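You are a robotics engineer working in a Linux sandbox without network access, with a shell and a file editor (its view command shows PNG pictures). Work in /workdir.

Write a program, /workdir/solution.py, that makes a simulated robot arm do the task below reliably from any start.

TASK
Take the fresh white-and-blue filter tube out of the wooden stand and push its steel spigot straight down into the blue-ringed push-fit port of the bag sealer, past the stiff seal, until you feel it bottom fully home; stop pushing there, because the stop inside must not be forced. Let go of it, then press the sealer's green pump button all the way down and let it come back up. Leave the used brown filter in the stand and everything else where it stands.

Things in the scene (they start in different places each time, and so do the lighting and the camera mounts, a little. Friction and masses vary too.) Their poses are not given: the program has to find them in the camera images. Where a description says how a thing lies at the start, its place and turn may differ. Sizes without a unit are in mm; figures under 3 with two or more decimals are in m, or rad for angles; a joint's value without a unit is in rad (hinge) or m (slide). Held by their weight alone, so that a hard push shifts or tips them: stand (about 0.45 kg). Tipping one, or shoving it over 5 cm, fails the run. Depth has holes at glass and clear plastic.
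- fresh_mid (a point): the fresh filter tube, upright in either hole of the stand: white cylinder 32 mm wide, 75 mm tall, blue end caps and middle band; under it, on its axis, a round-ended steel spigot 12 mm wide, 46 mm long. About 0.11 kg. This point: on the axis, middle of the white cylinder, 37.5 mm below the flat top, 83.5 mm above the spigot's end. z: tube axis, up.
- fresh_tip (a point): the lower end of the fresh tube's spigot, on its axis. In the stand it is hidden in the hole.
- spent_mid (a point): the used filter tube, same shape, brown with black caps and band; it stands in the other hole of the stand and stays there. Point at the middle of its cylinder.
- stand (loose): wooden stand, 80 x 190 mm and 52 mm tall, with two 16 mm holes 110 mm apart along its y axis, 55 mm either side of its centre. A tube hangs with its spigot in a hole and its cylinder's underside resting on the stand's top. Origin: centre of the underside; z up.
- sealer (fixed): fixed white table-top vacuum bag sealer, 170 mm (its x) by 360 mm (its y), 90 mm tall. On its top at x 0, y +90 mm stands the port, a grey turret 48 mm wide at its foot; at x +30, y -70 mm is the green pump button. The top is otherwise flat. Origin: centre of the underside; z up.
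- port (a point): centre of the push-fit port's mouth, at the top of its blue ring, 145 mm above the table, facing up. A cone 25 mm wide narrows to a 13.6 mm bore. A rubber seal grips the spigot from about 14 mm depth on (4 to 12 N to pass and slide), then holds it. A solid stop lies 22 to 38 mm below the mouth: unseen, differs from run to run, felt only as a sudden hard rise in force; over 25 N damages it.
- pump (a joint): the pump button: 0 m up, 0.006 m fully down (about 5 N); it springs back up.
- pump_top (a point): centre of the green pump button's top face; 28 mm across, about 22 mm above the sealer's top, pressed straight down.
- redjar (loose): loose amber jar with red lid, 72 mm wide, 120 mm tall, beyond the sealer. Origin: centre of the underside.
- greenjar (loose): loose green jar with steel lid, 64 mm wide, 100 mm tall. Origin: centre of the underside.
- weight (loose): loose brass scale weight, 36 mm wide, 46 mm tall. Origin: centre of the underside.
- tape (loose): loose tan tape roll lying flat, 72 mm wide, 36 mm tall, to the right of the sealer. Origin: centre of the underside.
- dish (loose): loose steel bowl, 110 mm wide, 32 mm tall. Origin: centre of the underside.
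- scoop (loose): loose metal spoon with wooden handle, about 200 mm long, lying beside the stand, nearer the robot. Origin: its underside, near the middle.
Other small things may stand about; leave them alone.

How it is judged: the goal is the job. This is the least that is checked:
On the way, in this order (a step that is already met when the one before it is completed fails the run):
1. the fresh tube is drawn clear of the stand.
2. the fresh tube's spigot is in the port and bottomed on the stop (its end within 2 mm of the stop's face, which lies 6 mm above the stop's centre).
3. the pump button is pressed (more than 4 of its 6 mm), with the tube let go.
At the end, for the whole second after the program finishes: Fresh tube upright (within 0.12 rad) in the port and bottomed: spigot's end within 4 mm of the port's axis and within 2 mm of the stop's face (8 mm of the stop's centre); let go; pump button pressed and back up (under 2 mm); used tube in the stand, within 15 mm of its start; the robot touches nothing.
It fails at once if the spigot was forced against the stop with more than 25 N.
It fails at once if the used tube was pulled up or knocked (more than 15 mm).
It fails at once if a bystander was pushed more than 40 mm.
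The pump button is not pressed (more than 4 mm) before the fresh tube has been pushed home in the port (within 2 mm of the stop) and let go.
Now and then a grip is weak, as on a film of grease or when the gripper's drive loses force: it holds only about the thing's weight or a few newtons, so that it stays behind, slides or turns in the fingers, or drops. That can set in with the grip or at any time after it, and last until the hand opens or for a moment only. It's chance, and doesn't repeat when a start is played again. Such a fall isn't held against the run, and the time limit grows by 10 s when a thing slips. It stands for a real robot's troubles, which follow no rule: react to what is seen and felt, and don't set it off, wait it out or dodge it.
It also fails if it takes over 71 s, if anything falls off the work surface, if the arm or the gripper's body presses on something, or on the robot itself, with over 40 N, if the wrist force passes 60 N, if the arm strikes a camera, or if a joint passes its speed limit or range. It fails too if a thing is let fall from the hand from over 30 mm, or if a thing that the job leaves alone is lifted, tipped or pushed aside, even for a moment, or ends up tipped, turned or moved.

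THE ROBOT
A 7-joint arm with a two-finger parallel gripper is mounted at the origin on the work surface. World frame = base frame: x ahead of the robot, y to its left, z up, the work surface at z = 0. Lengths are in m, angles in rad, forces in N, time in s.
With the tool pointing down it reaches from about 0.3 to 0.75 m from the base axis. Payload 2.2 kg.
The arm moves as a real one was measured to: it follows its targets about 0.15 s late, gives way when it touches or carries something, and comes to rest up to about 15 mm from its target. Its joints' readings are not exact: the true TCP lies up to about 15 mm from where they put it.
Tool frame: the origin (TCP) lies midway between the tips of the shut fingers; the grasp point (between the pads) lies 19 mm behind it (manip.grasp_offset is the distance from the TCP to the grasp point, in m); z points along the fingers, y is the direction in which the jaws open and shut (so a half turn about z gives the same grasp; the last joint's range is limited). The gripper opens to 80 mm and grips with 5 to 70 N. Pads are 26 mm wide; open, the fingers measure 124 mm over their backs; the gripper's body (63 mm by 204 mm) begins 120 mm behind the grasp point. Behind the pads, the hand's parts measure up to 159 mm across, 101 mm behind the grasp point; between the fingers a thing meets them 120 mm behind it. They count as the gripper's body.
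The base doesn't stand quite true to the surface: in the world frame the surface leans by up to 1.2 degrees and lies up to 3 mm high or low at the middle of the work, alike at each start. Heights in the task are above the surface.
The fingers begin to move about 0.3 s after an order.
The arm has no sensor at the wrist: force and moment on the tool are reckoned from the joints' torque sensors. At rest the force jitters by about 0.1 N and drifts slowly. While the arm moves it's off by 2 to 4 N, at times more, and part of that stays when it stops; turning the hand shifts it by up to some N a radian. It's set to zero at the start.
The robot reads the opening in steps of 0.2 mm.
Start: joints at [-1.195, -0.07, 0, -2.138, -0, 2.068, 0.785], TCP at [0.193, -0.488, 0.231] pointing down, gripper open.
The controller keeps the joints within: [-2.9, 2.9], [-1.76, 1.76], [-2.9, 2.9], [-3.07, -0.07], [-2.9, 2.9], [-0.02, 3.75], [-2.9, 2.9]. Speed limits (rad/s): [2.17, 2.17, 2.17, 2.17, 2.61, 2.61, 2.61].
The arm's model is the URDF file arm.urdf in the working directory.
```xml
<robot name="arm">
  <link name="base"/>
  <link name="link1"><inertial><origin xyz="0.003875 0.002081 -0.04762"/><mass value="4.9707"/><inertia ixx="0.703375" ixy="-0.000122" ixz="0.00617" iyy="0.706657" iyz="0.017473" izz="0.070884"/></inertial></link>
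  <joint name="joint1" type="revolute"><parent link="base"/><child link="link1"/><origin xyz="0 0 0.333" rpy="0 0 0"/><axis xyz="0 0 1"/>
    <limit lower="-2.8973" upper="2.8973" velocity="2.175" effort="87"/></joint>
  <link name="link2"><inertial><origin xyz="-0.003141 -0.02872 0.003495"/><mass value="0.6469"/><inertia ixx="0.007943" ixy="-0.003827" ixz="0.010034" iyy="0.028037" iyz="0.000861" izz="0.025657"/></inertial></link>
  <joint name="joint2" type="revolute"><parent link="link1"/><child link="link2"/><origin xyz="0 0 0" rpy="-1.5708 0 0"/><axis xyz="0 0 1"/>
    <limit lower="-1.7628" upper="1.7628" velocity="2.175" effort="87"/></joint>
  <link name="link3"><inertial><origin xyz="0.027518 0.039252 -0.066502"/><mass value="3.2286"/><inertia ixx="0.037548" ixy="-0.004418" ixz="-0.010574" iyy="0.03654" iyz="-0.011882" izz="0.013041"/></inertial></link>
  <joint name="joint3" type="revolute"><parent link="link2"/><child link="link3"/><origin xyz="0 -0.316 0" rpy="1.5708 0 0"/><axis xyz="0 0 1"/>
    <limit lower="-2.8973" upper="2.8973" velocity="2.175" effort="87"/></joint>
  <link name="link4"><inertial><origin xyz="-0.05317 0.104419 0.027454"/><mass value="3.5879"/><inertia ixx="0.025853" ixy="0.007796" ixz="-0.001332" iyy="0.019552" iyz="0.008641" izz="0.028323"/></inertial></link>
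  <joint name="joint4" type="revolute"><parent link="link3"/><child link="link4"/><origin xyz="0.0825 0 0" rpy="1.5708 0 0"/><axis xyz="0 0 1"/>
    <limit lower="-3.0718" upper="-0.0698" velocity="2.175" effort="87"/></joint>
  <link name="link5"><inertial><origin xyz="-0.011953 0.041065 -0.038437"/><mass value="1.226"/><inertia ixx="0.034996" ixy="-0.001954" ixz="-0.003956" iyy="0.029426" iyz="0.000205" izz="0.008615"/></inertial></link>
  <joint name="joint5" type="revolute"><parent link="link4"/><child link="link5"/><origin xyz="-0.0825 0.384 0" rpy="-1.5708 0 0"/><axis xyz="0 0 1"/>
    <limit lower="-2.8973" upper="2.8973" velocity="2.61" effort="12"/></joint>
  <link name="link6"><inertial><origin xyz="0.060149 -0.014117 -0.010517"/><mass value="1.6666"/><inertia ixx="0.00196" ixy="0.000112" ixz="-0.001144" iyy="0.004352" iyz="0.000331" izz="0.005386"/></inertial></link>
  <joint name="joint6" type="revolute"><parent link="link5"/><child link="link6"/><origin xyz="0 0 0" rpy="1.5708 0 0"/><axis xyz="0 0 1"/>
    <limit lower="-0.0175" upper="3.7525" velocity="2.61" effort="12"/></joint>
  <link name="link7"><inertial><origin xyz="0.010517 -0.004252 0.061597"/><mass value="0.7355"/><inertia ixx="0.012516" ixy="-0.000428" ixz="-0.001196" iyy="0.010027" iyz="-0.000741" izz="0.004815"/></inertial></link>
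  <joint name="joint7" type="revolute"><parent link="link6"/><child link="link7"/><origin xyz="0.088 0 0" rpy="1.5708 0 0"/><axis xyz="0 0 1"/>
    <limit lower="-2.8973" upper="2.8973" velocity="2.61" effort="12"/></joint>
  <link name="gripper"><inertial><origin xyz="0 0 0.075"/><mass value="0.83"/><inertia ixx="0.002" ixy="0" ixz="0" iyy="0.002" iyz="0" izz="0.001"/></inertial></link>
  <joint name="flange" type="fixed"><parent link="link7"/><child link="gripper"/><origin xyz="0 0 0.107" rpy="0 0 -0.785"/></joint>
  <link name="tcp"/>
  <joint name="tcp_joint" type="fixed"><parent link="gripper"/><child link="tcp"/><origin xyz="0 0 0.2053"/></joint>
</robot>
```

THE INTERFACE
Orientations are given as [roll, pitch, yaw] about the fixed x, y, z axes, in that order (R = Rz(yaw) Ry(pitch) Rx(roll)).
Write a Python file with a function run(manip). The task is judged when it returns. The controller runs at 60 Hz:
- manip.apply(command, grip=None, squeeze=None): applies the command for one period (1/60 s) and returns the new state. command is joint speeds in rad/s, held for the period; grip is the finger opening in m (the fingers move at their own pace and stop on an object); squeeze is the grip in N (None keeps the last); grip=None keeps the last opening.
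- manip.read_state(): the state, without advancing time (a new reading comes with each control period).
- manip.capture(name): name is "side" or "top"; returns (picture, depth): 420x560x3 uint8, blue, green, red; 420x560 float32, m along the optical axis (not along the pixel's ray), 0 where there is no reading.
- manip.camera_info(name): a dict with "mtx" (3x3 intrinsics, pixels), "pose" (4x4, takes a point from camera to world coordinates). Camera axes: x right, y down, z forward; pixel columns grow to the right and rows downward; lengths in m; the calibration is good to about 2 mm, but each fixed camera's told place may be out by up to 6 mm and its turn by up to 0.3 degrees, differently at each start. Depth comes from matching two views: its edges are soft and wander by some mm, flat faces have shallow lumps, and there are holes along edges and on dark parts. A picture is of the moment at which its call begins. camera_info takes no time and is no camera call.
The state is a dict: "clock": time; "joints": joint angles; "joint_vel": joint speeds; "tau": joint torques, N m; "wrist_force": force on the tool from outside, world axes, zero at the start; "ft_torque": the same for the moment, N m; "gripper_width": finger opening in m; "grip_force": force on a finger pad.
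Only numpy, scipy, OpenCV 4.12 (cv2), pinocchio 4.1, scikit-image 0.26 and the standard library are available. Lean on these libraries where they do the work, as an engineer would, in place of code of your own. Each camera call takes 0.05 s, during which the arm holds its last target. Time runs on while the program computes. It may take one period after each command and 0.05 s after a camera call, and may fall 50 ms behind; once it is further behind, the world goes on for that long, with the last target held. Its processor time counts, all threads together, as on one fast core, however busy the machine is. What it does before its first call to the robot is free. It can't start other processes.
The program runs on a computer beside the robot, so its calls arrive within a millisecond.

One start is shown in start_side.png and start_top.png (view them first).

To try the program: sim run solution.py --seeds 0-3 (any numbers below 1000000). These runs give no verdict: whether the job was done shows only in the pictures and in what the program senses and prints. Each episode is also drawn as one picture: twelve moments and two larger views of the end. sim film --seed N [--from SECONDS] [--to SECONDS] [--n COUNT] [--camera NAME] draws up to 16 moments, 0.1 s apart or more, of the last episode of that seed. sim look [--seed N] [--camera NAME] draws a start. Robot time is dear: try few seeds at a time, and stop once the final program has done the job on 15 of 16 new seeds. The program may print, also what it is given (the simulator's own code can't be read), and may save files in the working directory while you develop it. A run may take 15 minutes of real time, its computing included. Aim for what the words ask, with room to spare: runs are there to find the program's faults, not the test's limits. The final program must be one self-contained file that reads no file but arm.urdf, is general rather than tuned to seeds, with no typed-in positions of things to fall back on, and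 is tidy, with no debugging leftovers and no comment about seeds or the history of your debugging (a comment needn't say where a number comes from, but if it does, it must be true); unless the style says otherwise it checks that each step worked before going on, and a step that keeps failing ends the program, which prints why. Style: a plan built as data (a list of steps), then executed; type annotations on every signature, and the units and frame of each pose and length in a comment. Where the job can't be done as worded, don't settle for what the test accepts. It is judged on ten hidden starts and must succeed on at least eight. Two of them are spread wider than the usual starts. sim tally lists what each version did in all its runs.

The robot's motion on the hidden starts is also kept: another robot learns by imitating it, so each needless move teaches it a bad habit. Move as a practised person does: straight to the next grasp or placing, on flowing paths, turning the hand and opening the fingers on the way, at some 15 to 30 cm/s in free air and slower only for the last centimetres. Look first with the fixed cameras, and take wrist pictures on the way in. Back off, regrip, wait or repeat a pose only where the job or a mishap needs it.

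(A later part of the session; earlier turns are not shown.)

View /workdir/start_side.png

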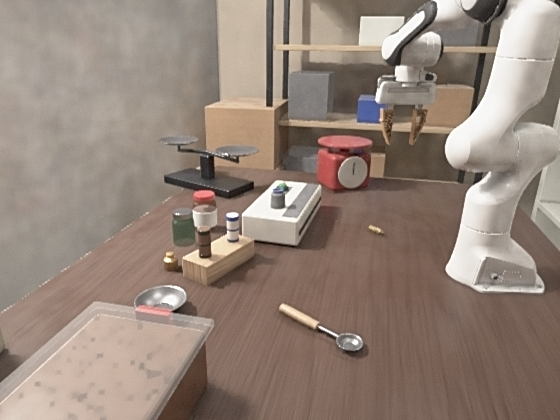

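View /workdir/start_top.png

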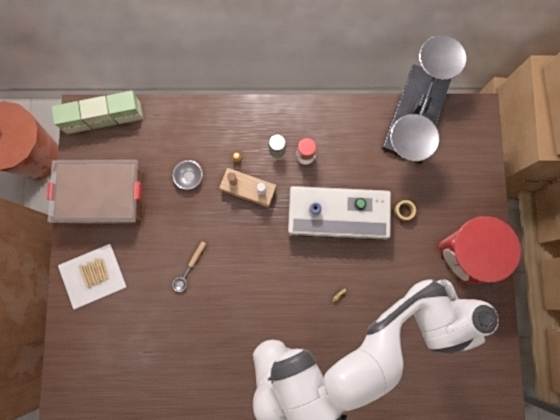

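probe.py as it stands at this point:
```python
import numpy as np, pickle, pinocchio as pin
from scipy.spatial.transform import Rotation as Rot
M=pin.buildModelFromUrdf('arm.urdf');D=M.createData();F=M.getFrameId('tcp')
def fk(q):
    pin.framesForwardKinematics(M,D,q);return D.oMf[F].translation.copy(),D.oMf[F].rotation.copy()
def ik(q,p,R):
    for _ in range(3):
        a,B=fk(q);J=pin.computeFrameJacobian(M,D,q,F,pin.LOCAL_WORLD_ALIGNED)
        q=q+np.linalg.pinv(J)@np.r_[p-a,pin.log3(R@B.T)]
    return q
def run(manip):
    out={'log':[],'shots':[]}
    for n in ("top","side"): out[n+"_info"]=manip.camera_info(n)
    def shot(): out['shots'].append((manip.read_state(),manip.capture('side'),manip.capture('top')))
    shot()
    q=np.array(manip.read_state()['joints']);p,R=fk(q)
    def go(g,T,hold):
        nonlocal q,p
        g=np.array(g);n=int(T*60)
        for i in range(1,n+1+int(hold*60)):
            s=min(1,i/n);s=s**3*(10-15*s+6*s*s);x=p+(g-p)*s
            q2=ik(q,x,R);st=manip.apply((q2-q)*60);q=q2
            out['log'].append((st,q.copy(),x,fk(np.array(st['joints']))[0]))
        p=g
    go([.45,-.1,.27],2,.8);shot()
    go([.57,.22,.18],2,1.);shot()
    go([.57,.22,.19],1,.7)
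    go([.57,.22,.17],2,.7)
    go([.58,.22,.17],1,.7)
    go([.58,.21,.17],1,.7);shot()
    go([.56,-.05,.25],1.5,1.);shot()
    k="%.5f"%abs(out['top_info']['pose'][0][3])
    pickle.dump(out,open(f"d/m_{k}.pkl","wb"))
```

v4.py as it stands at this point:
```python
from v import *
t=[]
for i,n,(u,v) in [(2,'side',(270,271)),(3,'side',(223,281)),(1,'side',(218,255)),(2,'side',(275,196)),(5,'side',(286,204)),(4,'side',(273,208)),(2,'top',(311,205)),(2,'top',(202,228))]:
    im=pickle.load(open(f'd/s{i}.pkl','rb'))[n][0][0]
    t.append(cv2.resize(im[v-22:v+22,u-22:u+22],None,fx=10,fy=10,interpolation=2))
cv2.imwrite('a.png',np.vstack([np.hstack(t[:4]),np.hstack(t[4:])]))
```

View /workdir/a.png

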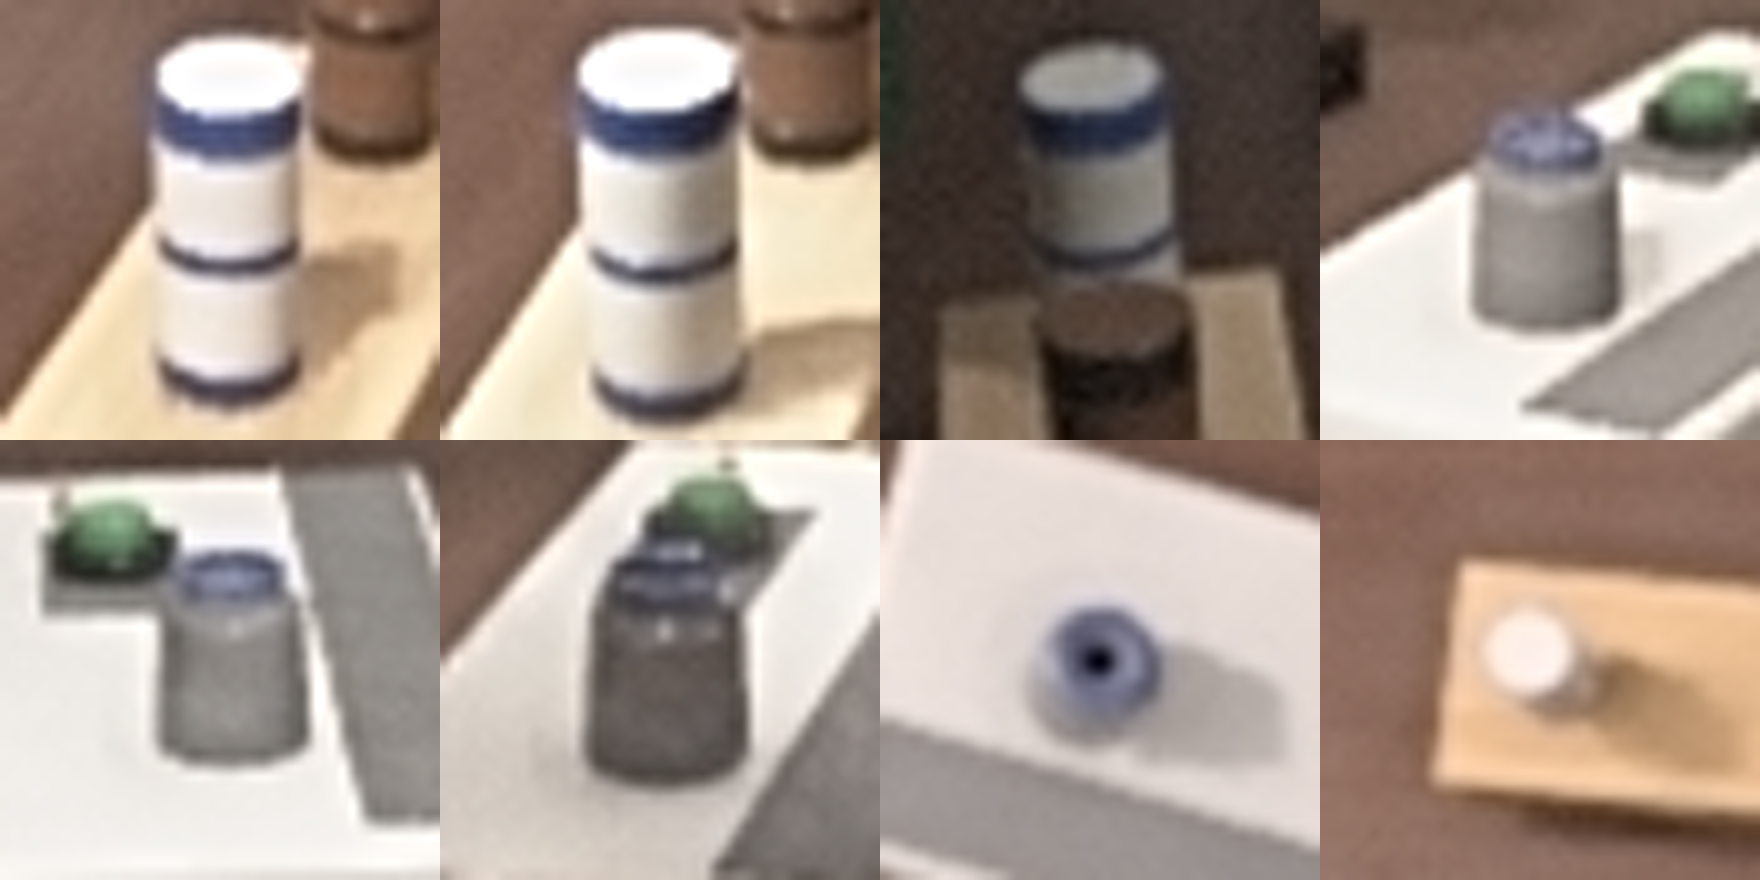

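```bash
cd /workdir; cat > p1.py <<'E'
"""Move the fresh filter tube from its stand into the sealer's port, then press the pump button.

Units: m, rad, s and N throughout; picture positions are in pixels (px).
Frames:
  base   the robot's world frame, in which the joint readings place the hand.
  table  the side camera's world frame, levelled so that the work surface is z = 0. The things
         and the hand are all measured in it, so the camera's own placing error cancels.
  tool   origin at the TCP, z along the fingers, y along the jaws' travel.
"""
from __future__ import annotations

from dataclasses import dataclass, replace
from typing import Any, Callable, Iterator

import cv2
import numpy as np
import pinocchio as pin
from scipy import ndimage
from scipy.spatial.transform import Rotation

cv2.setNumThreads(1)

Array = np.ndarray
EX, EY, UP = np.eye(3)  # unit axes, table frame

# The things: sizes in m, heights in m above the work surface.
TUBE_RADIUS = 0.016
TUBE_HALF = 0.0375  # middle of the cylinder to either end of it
TUBE_TO_TIP = 0.0835  # middle of the cylinder to the spigot's end
TUBE_BANDS = ((0.0265, 0.0375), (-0.002, 0.002), (-0.0375, -0.0315))  # blue, up from the middle
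STAND_HEIGHT = 0.052
HOLE_SPACING = 0.110
SEALER_HEIGHT = 0.090
TURRET_RADIUS = 0.024
RING_RADIUS = 0.017
PORT_HEIGHT = 0.145
STOP_DEPTHS = (0.022, 0.038)  # range of the stop below the port's mouth
BUTTON_RADIUS = 0.014
BUTTON_HEIGHT = 0.112
PORT_TO_BUTTON = 0.163

# The hand: m, tool frame.
GRASP_BACK = 0.019  # grasp point behind the TCP
PAD_HALF = 0.013  # half the fingers' width along x
BODY_FACE = 0.020  # broad faces of the gripper's body, either side of x = 0
BODY_END = -0.139  # z at which the body begins


class Failure(Exception):
    """A step did not work; the message says why."""


def unit(vector: Array) -> Array:
    return vector / np.linalg.norm(vector, axis=-1, keepdims=True)


def flat(vector: Array) -> Array:
    """The level part of a vector (table frame)."""
    return vector * (1.0, 1.0, 0.0)


# ---------------------------------------------------------------- pictures

@dataclass
class View:
    picture: Array  # blue, green, red
    depth: Array  # m along the optical axis
    mtx: Array  # intrinsics, px
    pose: Array  # 4x4, camera to table frame, m

    @property
    def eye(self) -> Array:
        """The camera's place (m, table frame)."""
        return self.pose[:3, 3]

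    def project(self, points: Array) -> Array:
        """Points (m, table frame) to px."""
        seen = (points - self.eye) @ (self.pose[:3, :3] @ self.mtx.T)
        return seen[..., :2] / seen[..., 2:]

    def rays(self, pixels: Array) -> Array:
        """Px to directions in the table frame, each one m deep along the optical axis."""
        back = self.pose[:3, :3] @ np.linalg.inv(self.mtx)
        return pixels @ back[:, :2].T + back[:, 2]

    def at_height(self, pixel: Array, height: float) -> Array:
        """Where a pixel's ray meets a level plane (m, table frame)."""
        ray = self.rays(pixel)
        return self.eye + ray * (height - self.eye[2]) / ray[2]

    def cloud(self, stride: int = 1) -> Array:
        """Each pixel's point (m, table frame), NaN where there is no depth."""
        rows, cols = np.mgrid[:self.depth.shape[0]:stride, :self.depth.shape[1]:stride]
        depth = self.depth[::stride, ::stride]
        rays = self.rays(np.dstack([cols, rows]).astype(float))
        return self.eye + rays * np.where(depth > 0, depth, np.nan)[..., None]

    def colours(self, pixels: Array) -> Array:
        """Interpolated colours at a two-dimensional array of px."""
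        return cv2.remap(self.picture, pixels.astype(np.float32), None, cv2.INTER_LINEAR,
                         borderMode=cv2.BORDER_REPLICATE).astype(np.float32)


@dataclass
class Edge:
    points: Array  # m, table frame
    across: Array  # direction across the edge, table frame, one for all or one per point
    brightens: bool = False  # whether the picture is known to get lighter that way


def match_outline(view: View, edges: list[Edge], reach: int) -> tuple[Array, float]:
    """The shift (px, at most reach) that lays an outline on the picture's edges, and how far
    the score there stands above the usual score around it (a ratio)."""
    pixels = np.vstack([view.project(e.points) for e in edges])
    across = unit(np.vstack([view.project(e.points + 1e-3 * e.across) for e in edges]) - pixels)
    signed = np.concatenate([np.full(len(e.points), e.brightens) for e in edges])

    def search(centre: Array, steps: Array) -> tuple[Array, Array]:
        shifts = centre + np.dstack(np.meshgrid(steps, steps)).reshape(-1, 2)
        at = pixels + shifts[:, None]
        change = view.colours(at + 0.8 * across) - view.colours(at - 0.8 * across)
        mean = np.full(3, 1 / 3, np.float32)
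        contrast = np.where(signed, change @ mean, np.abs(change) @ mean)
        return shifts, (contrast / np.sqrt(np.abs(contrast) + 4.0)).mean(axis=1)

    shifts, coarse = search(np.zeros(2), np.arange(-reach, reach + 1.0))
    shifts, fine = search(shifts[coarse.argmax()], np.linspace(-1.0, 1.0, 11))
    weights = np.maximum(fine - 0.93 * fine.max(), 1e-9)
    return np.average(shifts, axis=0, weights=weights), fine.max() / np.abs(coarse).mean()


def line(start: Array, end: Array, across: Array, count: int) -> Edge:
    """A straight edge (m, table frame)."""
    return Edge(np.linspace(start, end, count), across)


def spokes(first: Array, second: Array, half_angle: float, count: int) -> Array:
    """Unit vectors fanned out by half_angle (rad) either side of first, toward second."""
    angles = np.linspace(-half_angle, half_angle, count)[:, None]
    return np.cos(angles) * first + np.sin(angles) * second


def facing(view: View, point: Array, axis: Array) -> tuple[Array, Array]:
    """Unit vectors square to an axis through point (m, table frame): to the camera, sideways."""
    sideways = unit(np.cross(axis, view.eye - point))
    return np.cross(sideways, axis), sideways


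def tube_outline(view: View, middle: Array, axis: Array) -> list[Edge]:
    """Bands and sides of the fresh tube (middle in m, axis toward its top; table frame)."""
    front, sideways = facing(view, middle, axis)
    arc = middle + TUBE_RADIUS * spokes(front, sideways, 1.1, 9)
    edges = [Edge(arc + high * axis, axis, True) for _, high in TUBE_BANDS]
    edges += [Edge(arc + low * axis, -axis, True) for low, _ in TUBE_BANDS[:2]]
    for side in (sideways, -sideways):
        wall = middle + TUBE_RADIUS * side
        edges.append(line(wall - TUBE_HALF * axis, wall + TUBE_HALF * axis, side, 16))
    return edges


def tube_likeness(view: View, middle: Array, axis: Array) -> float:
    """Correlation of the picture with the fresh tube's stripes at a pose (m, table frame)."""
    front, sideways = facing(view, middle, axis)
    along = np.linspace(-0.036, 0.036, 37)
    points = middle + along[:, None, None] * axis + TUBE_RADIUS * spokes(front, sideways, 0.5, 5)
    red = view.colours(view.project(points))[..., 2].mean(axis=1)
    white = ~np.any([(along >= low) & (along <= high) for low, high in TUBE_BANDS], axis=0)
    return float(np.corrcoef(red, white)[0, 1]) if red.std() > 0.1 * red.mean() else 0.0


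def turret_outline(view: View, port: Array) -> list[Edge]:
    """Foot and lower sides of the grey turret under a port's mouth (m, table frame)."""
    foot = flat(port) + SEALER_HEIGHT * UP
    front, sideways = facing(view, foot, UP)
    fan = spokes(front, sideways, 1.4, 15)
    edges = [Edge(foot + TURRET_RADIUS * fan, fan, True)]
    for side in (sideways, -sideways):
        wall = foot + TURRET_RADIUS * side
        edges.append(line(wall, wall + 0.03 * UP - 0.001 * side, side, 12))
    return edges


def centre_disc(view: View, guess: Array, radius: float, light: bool) -> Array:
    """Refine the centre of a level disc, lighter or darker than its ground (m, table frame)."""
    fan = spokes(EX, EY, np.pi, 33)[1:]
    shift, _ = match_outline(view, [Edge(guess + radius * fan, -fan if light else fan, True)], 4)
    return view.at_height(view.project(guess) + shift, guess[2])


def blobs(mask: Array, least: int, most: int) -> list[Array]:
    """Centres (px) of a mask's patches whose pixel count lies in a range."""
    _, _, stats, centres = cv2.connectedComponentsWithStats(mask.astype(np.uint8))
    return [c for c, s in zip(centres[1:], stats[1:]) if least <= s[cv2.CC_STAT_AREA] <= most]


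def ring_heights(view: View, heights: Array, centre: Array, radius: float) -> Array:
    """Heights (m) that a height picture shows on a level circle (m, table frame)."""
    pixels = view.project(centre + radius * spokes(EX, EY, np.pi, 25)[1:])
    return ndimage.map_coordinates(heights, pixels.T[::-1], order=0)


def levelling(view: View) -> Array:
    """The 4x4 transform (m) that takes the work surface, as this view has it, to z = 0."""
    points = view.cloud(4).reshape(-1, 3)
    reach = np.hypot(points[:, 0], points[:, 1])
    points = points[(np.abs(points[:, 2]) < 0.04) & (points[:, 0] > 0.1) & (reach < 0.85)]
    terms = np.c_[points[:, :2], np.ones(len(points))]
    keep = np.ones(len(points), bool)
    for _ in range(6):
        plane = np.linalg.lstsq(terms[keep], points[keep, 2], rcond=None)[0]
        misfit = points[:, 2] - terms @ plane
        keep = np.abs(misfit) < 2.5 * misfit[keep].std()
    pivot = points[keep].mean(axis=0)
    transform = np.eye(4)
    transform[:3, :3] = pin.exp3(np.cross(unit(np.r_[-plane[:2], 1.0]), UP))
    transform[:3, 3] = flat(pivot) - transform[:3, :3] @ pivot
    return transform


def find_sealer(top: View, heights: Array) -> tuple[Array, Array]:
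    """The port's mouth and the button's top (m, table frame): a blue and a green spot, the
    right way apart, both on a surface as high as the sealer."""
    blue, green, red = cv2.split(cv2.GaussianBlur(top.picture, (0, 0), 1.0).astype(np.float32))

    def spots(mask: Array, height: float) -> list[Array]:
        found = [top.at_height(c, height) for c in blobs(mask & (heights > 0.07), 12, 250)]
        return [p for p in found if abs(np.median(ring_heights(
            top, heights, flat(p) + SEALER_HEIGHT * UP, 0.042)) - SEALER_HEIGHT) < 0.02]

    pairs = [(abs(np.linalg.norm(flat(port - button)) - PORT_TO_BUTTON), port, button)
             for port in spots(blue > 1.12 * np.maximum(red, green), PORT_HEIGHT)
             for button in spots(green > 1.2 * np.maximum(red, blue), BUTTON_HEIGHT)]
    pairs = [pair for pair in pairs if pair[0] < 0.015]
    if not pairs:
        raise Failure("the sealer's port and button are not in sight")
    _, port, button = min(pairs, key=lambda pair: pair[0])
    return centre_disc(top, port, RING_RADIUS, False), centre_disc(top, button, BUTTON_RADIUS, True)


def find_tubes(top: View, heights: Array) -> tuple[Array, Array]:
    """Middles of the fresh and the used tube (m, table frame): two slim posts on a surface as
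    high as the stand, a hole spacing apart. The one with the whiter top is the fresh one."""
    tall = ndimage.binary_opening(heights > 0.085)
    posts = [top.at_height(c, STAND_HEIGHT + 2 * TUBE_HALF) for c in blobs(tall, 12, 220)]
    posts = [p for p in posts if np.mean(np.abs(ring_heights(
        top, heights, flat(p) + STAND_HEIGHT * UP, 0.03) - STAND_HEIGHT) < 0.025) > 0.3]

    def whiteness(post: Array) -> float:
        return top.colours(top.project(post + 0.006 * spokes(EX, EY, np.pi, 9))[None])[..., 0].mean()

    pairs = [(whiteness(a) / whiteness(b), a, b) for a in posts for b in posts
             if abs(np.linalg.norm(a - b) - HOLE_SPACING) < 0.025]
    if not pairs:
        raise Failure("the stand with its two tubes is not in sight")
    _, fresh, used = max(pairs, key=lambda pair: pair[0])
    return centre_disc(top, fresh, TUBE_RADIUS, True) - TUBE_HALF * UP, used - TUBE_HALF * UP


def shifted(view: View, point: Array, shift: Array, normal: Array) -> Array:
    """A point (m, table frame) moved by a picture shift (px) within the plane with that normal."""
    ray = view.rays(view.project(point) + shift)
    return view.eye + ray * ((point - view.eye) @ normal) / (ray @ normal)


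def hand_outline(tcp: Array, turn: Array, near: float, opening: float) -> list[Edge]:
    """Edges of the fingers and the body on the hand's near side (the sign of its tool x).
    tcp (m) and turn are in the table frame; the corners below are in m, tool frame."""
    def edge(x: float, start: tuple[float, float], end: tuple[float, float], count: int) -> Edge:
        a, b = (tcp + turn @ (near * x, *corner) for corner in (start, end))
        return line(a, b, unit(np.cross(b - a, turn[:, 0])), count)

    edges = [edge(BODY_FACE, (-0.09, BODY_END), (0.09, BODY_END), 24)]
    for side in (-1.0, 1.0):
        pad = side * opening / 2
        edges += [edge(PAD_HALF, (pad, -0.12), (pad, -0.01), 16),
                  edge(PAD_HALF, (pad + side * 0.004, -0.004), (pad + side * 0.029, -0.062), 14),
                  edge(PAD_HALF, (pad + side * 0.036, -0.095), (pad + side * 0.039, -0.12), 6),
                  edge(PAD_HALF, (side * 0.101, -0.152), (side * 0.099, -0.18), 6)]
    return edges


def find_hand(side: View, tcp: Array, turn: Array, opening: float) -> Array | None:
    """Where the TCP really is (m, table frame), given where it is thought to be; None if unclear.
    The outline gives its place in the picture, the body's broad face its distance."""
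    near = float(np.sign((side.eye - tcp) @ turn[:, 0]))
    shift, clarity = match_outline(side, hand_outline(tcp, turn, near, opening), 14)
    y, z = np.meshgrid(np.linspace(-0.08, 0.08, 60), BODY_END - np.linspace(0.012, 0.035, 10))
    face = tcp + np.dstack([np.full_like(y, near * BODY_FACE), y, z]).reshape(-1, 3) @ turn.T
    pixels = side.project(face) + shift
    depth = ndimage.map_coordinates(side.depth, pixels.T[::-1], order=0)
    nearer = (side.eye + side.rays(pixels) * depth[:, None] - face) @ turn[:, 0]
    nearer = nearer[np.abs(nearer) < 0.04]
    if clarity < 1.5 or len(nearer) < len(face) / 2:
        return None
    anchor = tcp + turn @ (near * PAD_HALF, 0.0, -0.1)
    moved = anchor + np.median(nearer) * turn[:, 0]
    shift += side.project(anchor) - side.project(moved)
    moved = shifted(side, moved, shift, turn[:, 0])
    shift, _ = match_outline(side, hand_outline(tcp + moved - anchor, turn, near, opening), 2)
    return tcp + shifted(side, moved, shift, turn[:, 0]) - anchor
E
cat > t1.py <<'E'
from p1 import *
import pickle,glob,time
from probe import fk
np.set_printoptions(precision=1,suppress=True,linewidth=200)
def mk(c,i):
    v=View(c[0],c[1],i['mtx'],i['pose']);return replace(v,pose=levelling(v)@v.pose)
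def draw(v,edges,c,r,z):
    u,w=v.project(c).astype(int);im=cv2.resize(v.picture[w-r:w+r,u-r:u+r],None,fx=z,fy=z,interpolation=2)
    for e in edges:
        for p in v.project(e.points): cv2.circle(im,tuple(((p-(u-r,w-r)+.5)*z).astype(int).tolist()),1,(0,255,0),-1)
    return im
if __name__=="__main__":
  cols=[]
  for i in range(8):
    o=pickle.load(open(f'd/s{i}.pkl','rb'))
    for k in (0,1):
        t0=time.time()
        top=mk(o['top'][k],o['top_info']);side=mk(o['side'][k],o['side_info'])
        H=np.nan_to_num(top.cloud()[...,2]);port,but=find_sealer(top,H);f,u=find_tubes(top,H)
        s,c=match_outline(side,tube_outline(side,f,UP),14);fs=shifted(side,f,s,UP)
        s,_=match_outline(side,tube_outline(side,fs,UP),2);fs=shifted(side,fs,s,UP)
        p2=port+fs-f;s,c2=match_outline(side,turret_outline(side,p2),4);ft=flat(p2)+.09*UP;dp=shifted(side,ft,s,UP)-ft
        print(i,f*1e3,port*1e3,'%.1f'%(np.linalg.norm(flat(port-but))*1e3),(fs-f)*1e3,dp*1e3,'%.2f %.2f %.2f t%.3f'%(c,c2,tube_likeness(side,fs,UP),time.time()-t0))
    fan=spokes(EX,EY,np.pi,25)
    cols.append(np.vstack([draw(side,tube_outline(side,fs,UP),fs,24,5),draw(side,turret_outline(side,p2+dp),p2-.03*UP,15,8),draw(top,[Edge(port+.017*fan,fan)],port,12,10),draw(top,[Edge(f+TUBE_HALF*UP+.016*fan,fan)],f,12,10)]))
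  hs=[]
  for f in sorted(glob.glob('d/m_*')):
    o=pickle.load(open(f,'rb'))
    for j in range(5):
        s,c,_=o['shots'][j];p,R=fk(s['joints']);v=View(*c,o['side_info']['mtx'],o['side_info']['pose']);t0=time.time()
        h=find_hand(v,p,R,s['gripper_width']);print(f,j,None if h is None else (h-p)*1e3,time.time()-t0)
        if j==2: hs.append(draw(v,hand_outline(h,R,-1,.0805),h+.09*UP,64,5))
  cv2.imwrite('a.png',np.vstack([np.hstack(cols),np.hstack(hs)]))
E
python3 t1.py
```

View /workdir/a.png

```text
0 [597.9 244.7  89.5] [ 582.8 -101.7  145. ] 158.3 [-6.3 -6.4 -0. ] [ 1.7  0.1 -0. ] 4.81 3.40 0.81 t0.051
0 [597.7 244.6  89.5] [ 582.8 -101.6  145. ] 158.5 [-6.3 -5.7  0. ] [ 1.3  1.2 -0. ] 4.85 3.36 0.81 t0.031
1 [612.6 259.3  89.5] [515.8 -27.8 145. ] 156.5 [  4.6 -16.7   0. ] [-2.2 -1.5 -0. ] 5.42 2.67 0.66 t0.035
1 [612.7 259.3  89.5] [515.8 -28.1 145. ] 156.4 [  4.3 -16.9   0. ] [-2.  -0.6 -0. ] 5.54 2.64 0.67 t0.028
2 [490.4 282.   89.5] [ 573.2 -106.4  145. ] 157.5 [0.9 2.3 0. ] [ 2.3 -0.2 -0. ] 5.81 3.30 0.81 t0.030
2 [490.5 282.   89.5] [ 573.  -106.4  145. ] 157.4 [0.7 3.  0. ] [ 2.5 -0.2  0. ] 5.84 3.32 0.81 t0.026
3 [546.9 332.   89.5] [ 570.9 -120.   145. ] 156.5 [4.2 6.4 0. ] [ 3.  -6.2  0. ] 5.71 3.45 0.79 t0.030
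3 [546.6 332.   89.5] [ 571.1 -120.1  145. ] 156.4 [4.6 6.  0. ] [ 2.7 -6.6 -0. ] 5.72 3.50 0.79 t0.028
4 [519.8 218.1  89.5] [522.4 -33.3 145. ] 161.7 [6.7 0.8 0. ] [-2.2 -5.1 -0. ] 6.00 2.99 0.74 t0.031
4 [520.  218.   89.5] [522.3 -33.2 145. ] 161.9 [6.6 0.8 0. ] [-1.9 -5.5  0. ] 5.98 2.98 0.73 t0.029
5 [666.7 219.9  89.5] [ 515.3 -105.   145. ] 157.1 [0.4 1.9 0. ] [ 3.3 -0.7 -0. ] 5.64 2.89 0.80 t0.028
5 [666.8 220.1  89.5] [ 515.5 -104.9  145. ] 157.1 [0.4 1.8 0. ] [ 3.2 -0.4 -0. ] 5.63 2.90 0.80 t0.028
6 [479.5  88.8  89.5] [552.2 -94.6 145. ] 160.7 [1.4 5.1 0. ] [-3.6 -2.2 -0. ] 4.88 2.80 0.77 t0.034
6 [479.6  88.8  89.5] [552.2 -94.5 145. ] 160.7 [ 1.4  4.6 -0. ] [-3.5 -2.6  0. ] 4.85 2.87 0.77 t0.027
7 [631.3 185.   89.5] [560. -45. 145.] 160.2 [-2.2 10.2  0. ] [ 9.2  1.4 -0. ] 5.48 3.10 0.65 t0.029
7 [631.1 185.1  89.5] [559.9 -44.7 145. ] 160.5 [-2.  10.1  0. ] [ 9.2  0.7 -0. ] 5.48 3.06 0.65 t0.027
d/m_0.23495.pkl 0 [ 3.4 -5.2 -7.6] 0.0069866180419921875
d/m_0.23495.pkl 1 [ 2.  -5.7 -5.9] 0.005033016204833984
d/m_0.23495.pkl 2 [-0.5 -3.5 -7. ] 0.005099058151245117
d/m_0.23495.pkl 3 [-2.1 -3.3 -7.3] 0.006582975387573242
d/m_0.23495.pkl 4 [ 1.  -3.7 -6.4] 0.0049288272857666016
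d/m_0.24643.pkl 0 [ 21.3   5.5 -10.7] 0.005911111831665039
d/m_0.24643.pkl 1 [12.1  5.3 -8.4] 0.005180835723876953
d/m_0.24643.pkl 2 [ 4.7  6.  -5.5] 0.004846811294555664
d/m_0.24643.pkl 3 [ 5.   5.8 -6.2] 0.004982471466064453
d/m_0.24643.pkl 4 [10.3  6.  -6.8] 0.004845857620239258
d/m_0.25224.pkl 0 [  4.7  -6.  -12.8] 0.005749702453613281
d/m_0.25224.pkl 1 [  2.3  -4.1 -10.2] 0.005113124847412109
d/m_0.25224.pkl 2 [-1.2 -2.7 -8.8] 0.004944562911987305
d/m_0.25224.pkl 3 [-1.3 -2.7 -9.6] 0.0052030086517333984
d/m_0.25224.pkl 4 [  2.5  -2.1 -10.1] 0.005056858062744141
```

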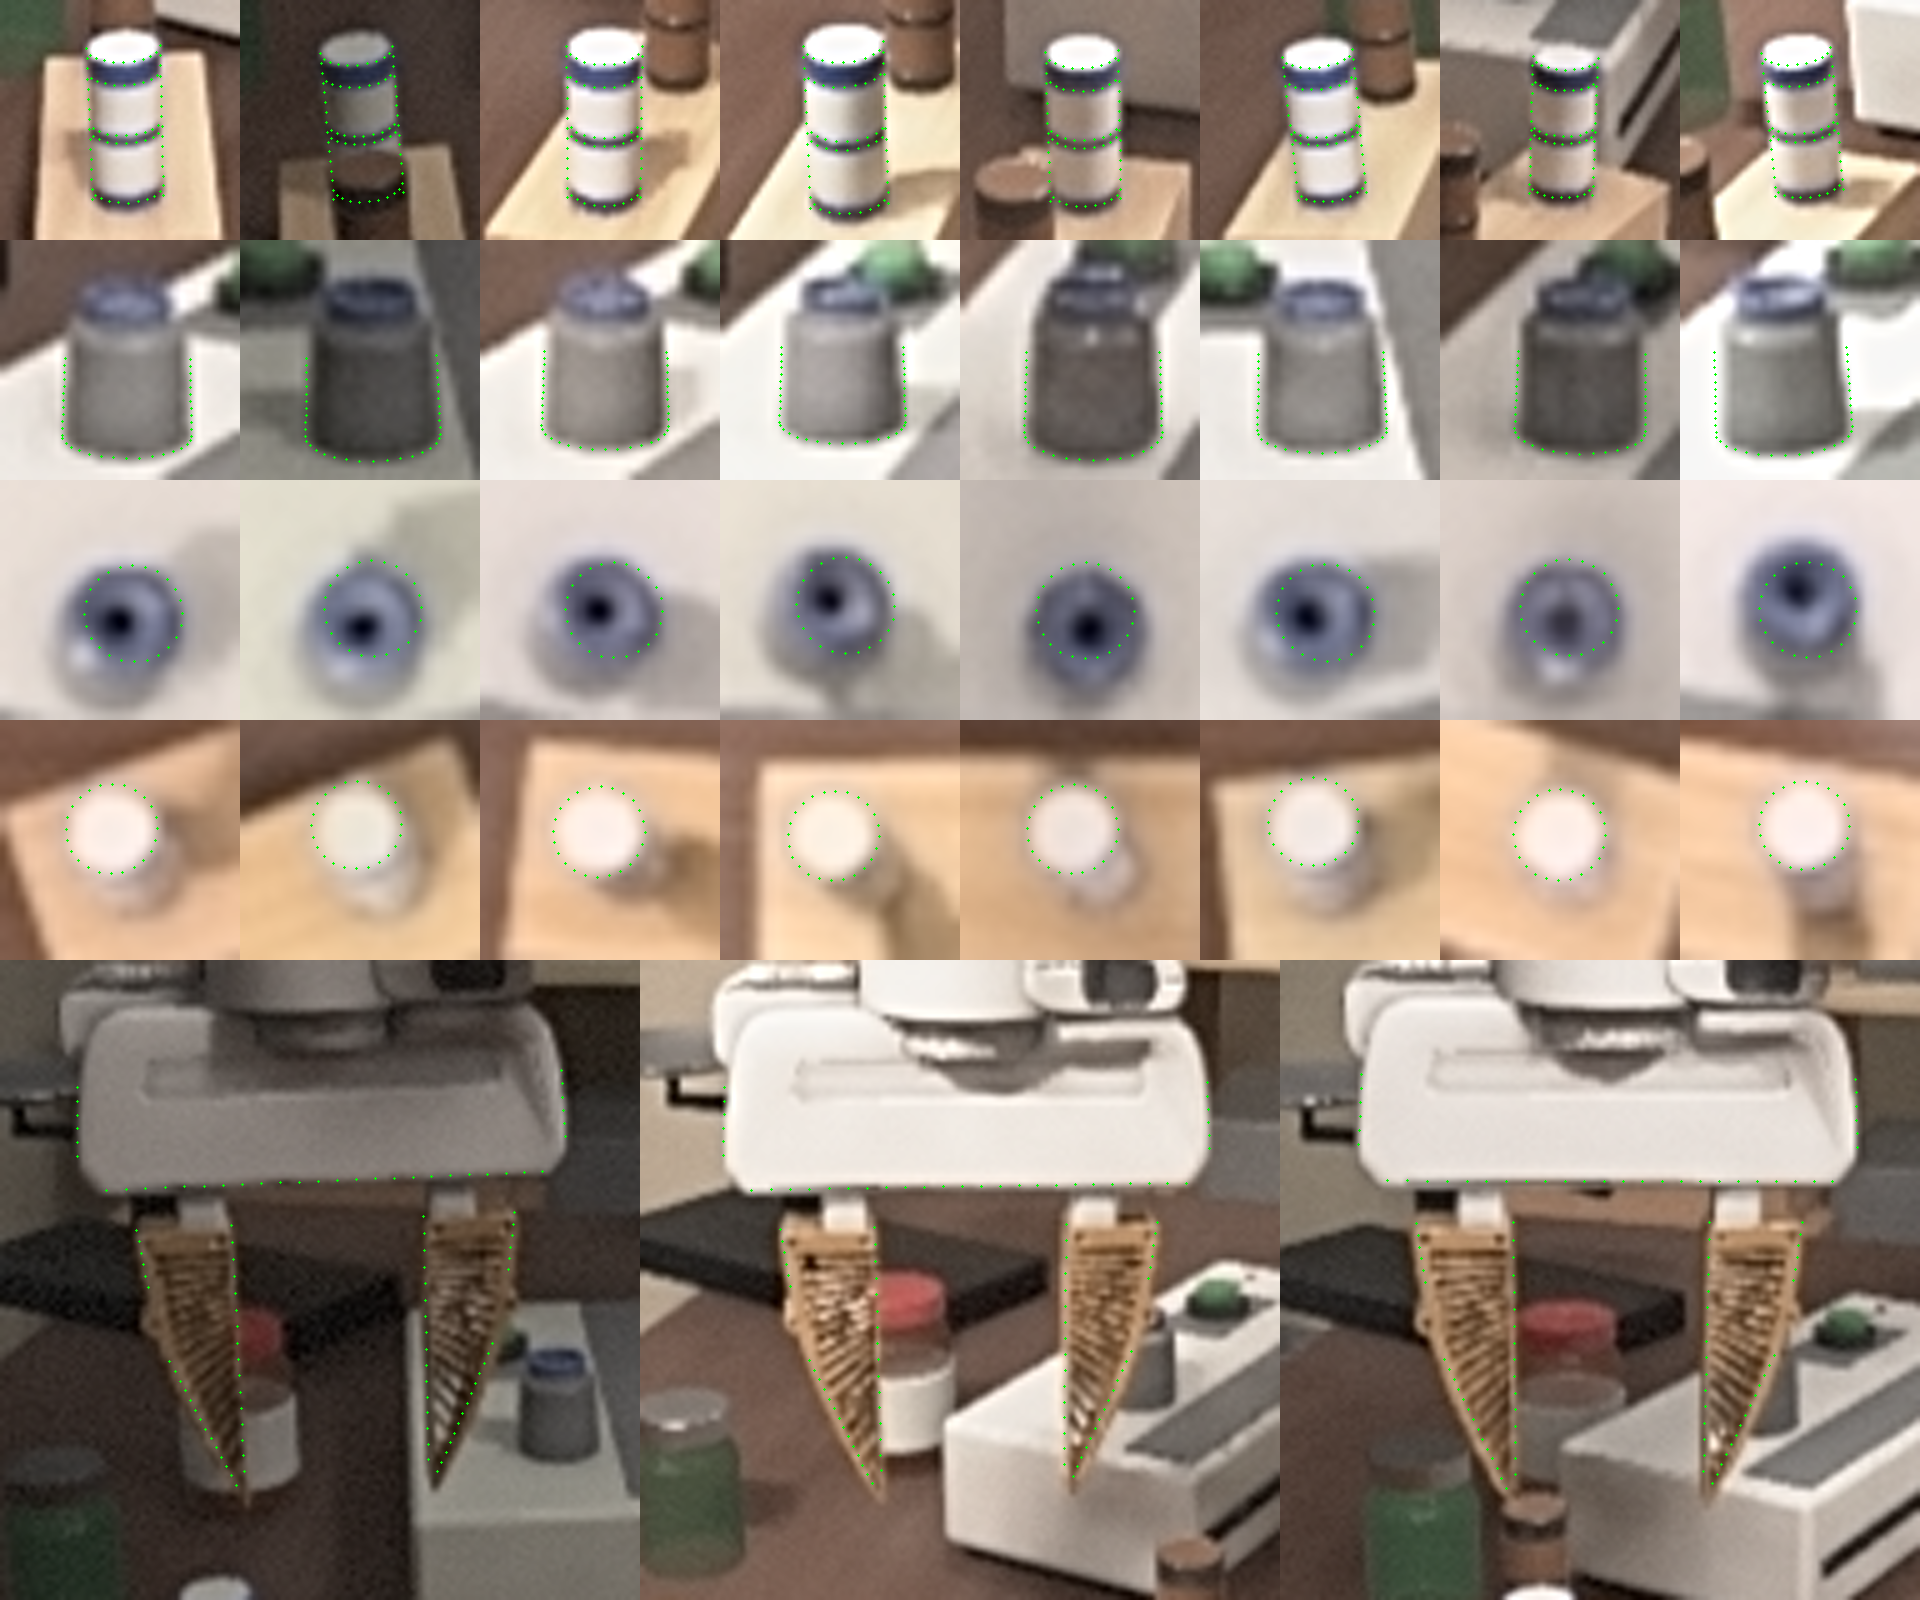

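```bash
cd /workdir; python3 - <<'E'
s=open('p1.py').read()
s=s.replace("RING_RADIUS = 0.017\n","BORE_RADIUS = 0.0068\nCONE_DEPTH = 0.010\n")
s=s.replace("    return centre_disc(top, port, RING_RADIUS, False), centre_disc(top, button, BUTTON_RADIUS, True)",
"    bore = centre_disc(top, port - CONE_DEPTH * UP, BORE_RADIUS, False)\n    return bore + CONE_DEPTH * UP, centre_disc(top, button, BUTTON_RADIUS, True)")
s=s.replace("0.03 * UP - 0.001 * side","0.03 * UP - 0.002 * side")
s=s.replace("((0.0265, 0.0375)","((0.0255, 0.0375)")
s=s.replace("pad = side * opening / 2","pad = side * (opening / 2 + 0.001)").replace("(pad + side * 0.004, -0.004), (pad + side * 0.029, -0.062)","(pad + side * 0.005, -0.006), (pad + side * 0.029, -0.064)").replace("BODY_END = -0.139  # z at which the body begins","BODY_END = -0.141  # z of those faces' lower edge")
open('p1.py','w').write(s)
E
python3 t1.py | awk 'NR%2==1 || NR>16'; sed -i 's/BORE_RADIUS = 0.0068/BORE_RADIUS = 0.0055/' p1.py; python3 t1.py | awk 'NR%2==1 && NR<=16'
```

```text
0 [597.9 244.7  89.5] [581.4 -96.1 145. ] 163.7 [-6.2 -6.7  0. ] [ 3.2 -5.6 -0. ] 4.89 3.54 0.84 t0.049
1 [612.6 259.3  89.5] [509.9 -23.9 145. ] 162.5 [  4.7 -17.    0. ] [ 3.6 -5.7 -0. ] 5.45 2.72 0.66 t0.032
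2 [490.4 282.   89.5] [ 574.7 -101.1  145. ] 162.8 [0.9 2.1 0. ] [ 0.7 -5.6 -0. ] 5.88 3.47 0.85 t0.029
3 [546.9 332.   89.5] [ 575.7 -114.1  145. ] 161.7 [4.3 6.2 0. ] [ -1.7 -12.3  -0. ] 5.71 3.45 0.82 t0.028
4 [519.8 218.1  89.5] [516.9 -34.5 145. ] 161.0 [6.8 0.6 0. ] [ 3.3 -4.  -0. ] 6.04 3.03 0.78 t0.029
5 [666.7 219.9  89.5] [515.  -99.4 145. ] 162.3 [0.6 1.6 0. ] [ 3.4 -6.6 -0. ] 5.71 2.88 0.84 t0.025
6 [479.5  88.8  89.5] [548.  -93.3 145. ] 162.4 [1.4 5.  0. ] [ 0.5 -3.3 -0. ] 4.90 2.98 0.81 t0.029
7 [631.3 185.   89.5] [569.5 -41.4 145. ] 163.6 [-2.1 10.   0. ] [-0.4 -2.3 -0. ] 5.52 3.21 0.70 t0.030
d/m_0.23495.pkl 0 [ 4.3 -5.  -9.8] 0.007463693618774414
d/m_0.23495.pkl 1 [ 3.9 -5.  -8.4] 0.004651308059692383
d/m_0.23495.pkl 2 [-1.  -3.7 -9.2] 0.0046024322509765625
d/m_0.23495.pkl 3 [-1.2 -3.  -9.6] 0.006222724914550781
d/m_0.23495.pkl 4 [ 1.7 -3.2 -8.1] 0.004477024078369141
d/m_0.24643.pkl 0 [ 21.6   5.7 -12.9] 0.005039691925048828
d/m_0.24643.pkl 1 [ 6.7  3.  -9.9] 0.004395723342895508
d/m_0.24643.pkl 2 [ 4.8  6.2 -7.9] 0.004409074783325195
d/m_0.24643.pkl 3 [ 5.1  5.9 -8.5] 0.0046482086181640625
d/m_0.24643.pkl 4 [ 7.3  5.1 -9.4] 0.004413604736328125
d/m_0.25224.pkl 0 [  5.3  -5.5 -14.4] 0.005074977874755859
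d/m_0.25224.pkl 1 [  4.1  -3.4 -12.5] 0.004511594772338867
d/m_0.25224.pkl 2 [  0.3  -2.2 -11.2] 0.004468202590942383
d/m_0.25224.pkl 3 [  0.2  -2.1 -12. ] 0.004503726959228516
d/m_0.25224.pkl 4 [  2.8  -2.  -12.3] 0.004398345947265625
0 [597.9 244.7  89.5] [582.1 -97.  145. ] 163.0 [-6.2 -6.7  0. ] [ 2.5 -4.7 -0. ] 4.89 3.53 0.84 t0.041
1 [612.6 259.3  89.5] [510.4 -24.3 145. ] 162.0 [  4.7 -17.    0. ] [ 3.1 -5.3 -0. ] 5.45 2.71 0.66 t0.027
2 [490.4 282.   89.5] [ 574.6 -101.9  145. ] 162.1 [0.9 2.1 0. ] [ 0.8 -4.9 -0. ] 5.88 3.44 0.85 t0.020
3 [546.9 332.   89.5] [ 575.2 -114.9  145. ] 161.0 [4.3 6.2 0. ] [ -1.3 -11.5  -0. ] 5.71 3.41 0.82 t0.021
4 [519.8 218.1  89.5] [517.  -34.4 145. ] 161.0 [6.8 0.6 0. ] [ 3.2 -4.  -0. ] 6.04 3.04 0.78 t0.021
5 [666.7 219.9  89.5] [515.1 -99.9 145. ] 161.8 [0.6 1.6 0. ] [ 3.3 -6.  -0. ] 5.71 2.88 0.84 t0.020
6 [479.5  88.8  89.5] [548.9 -93.3 145. ] 162.3 [1.4 5.  0. ] [-0.3 -3.3 -0. ] 4.90 2.93 0.81 t0.021
7 [631.3 185.   89.5] [568.7 -41.4 145. ] 163.6 [-2.1 10.   0. ] [ 0.4 -2.3  0. ] 5.52 3.19 0.70 t0.022
```

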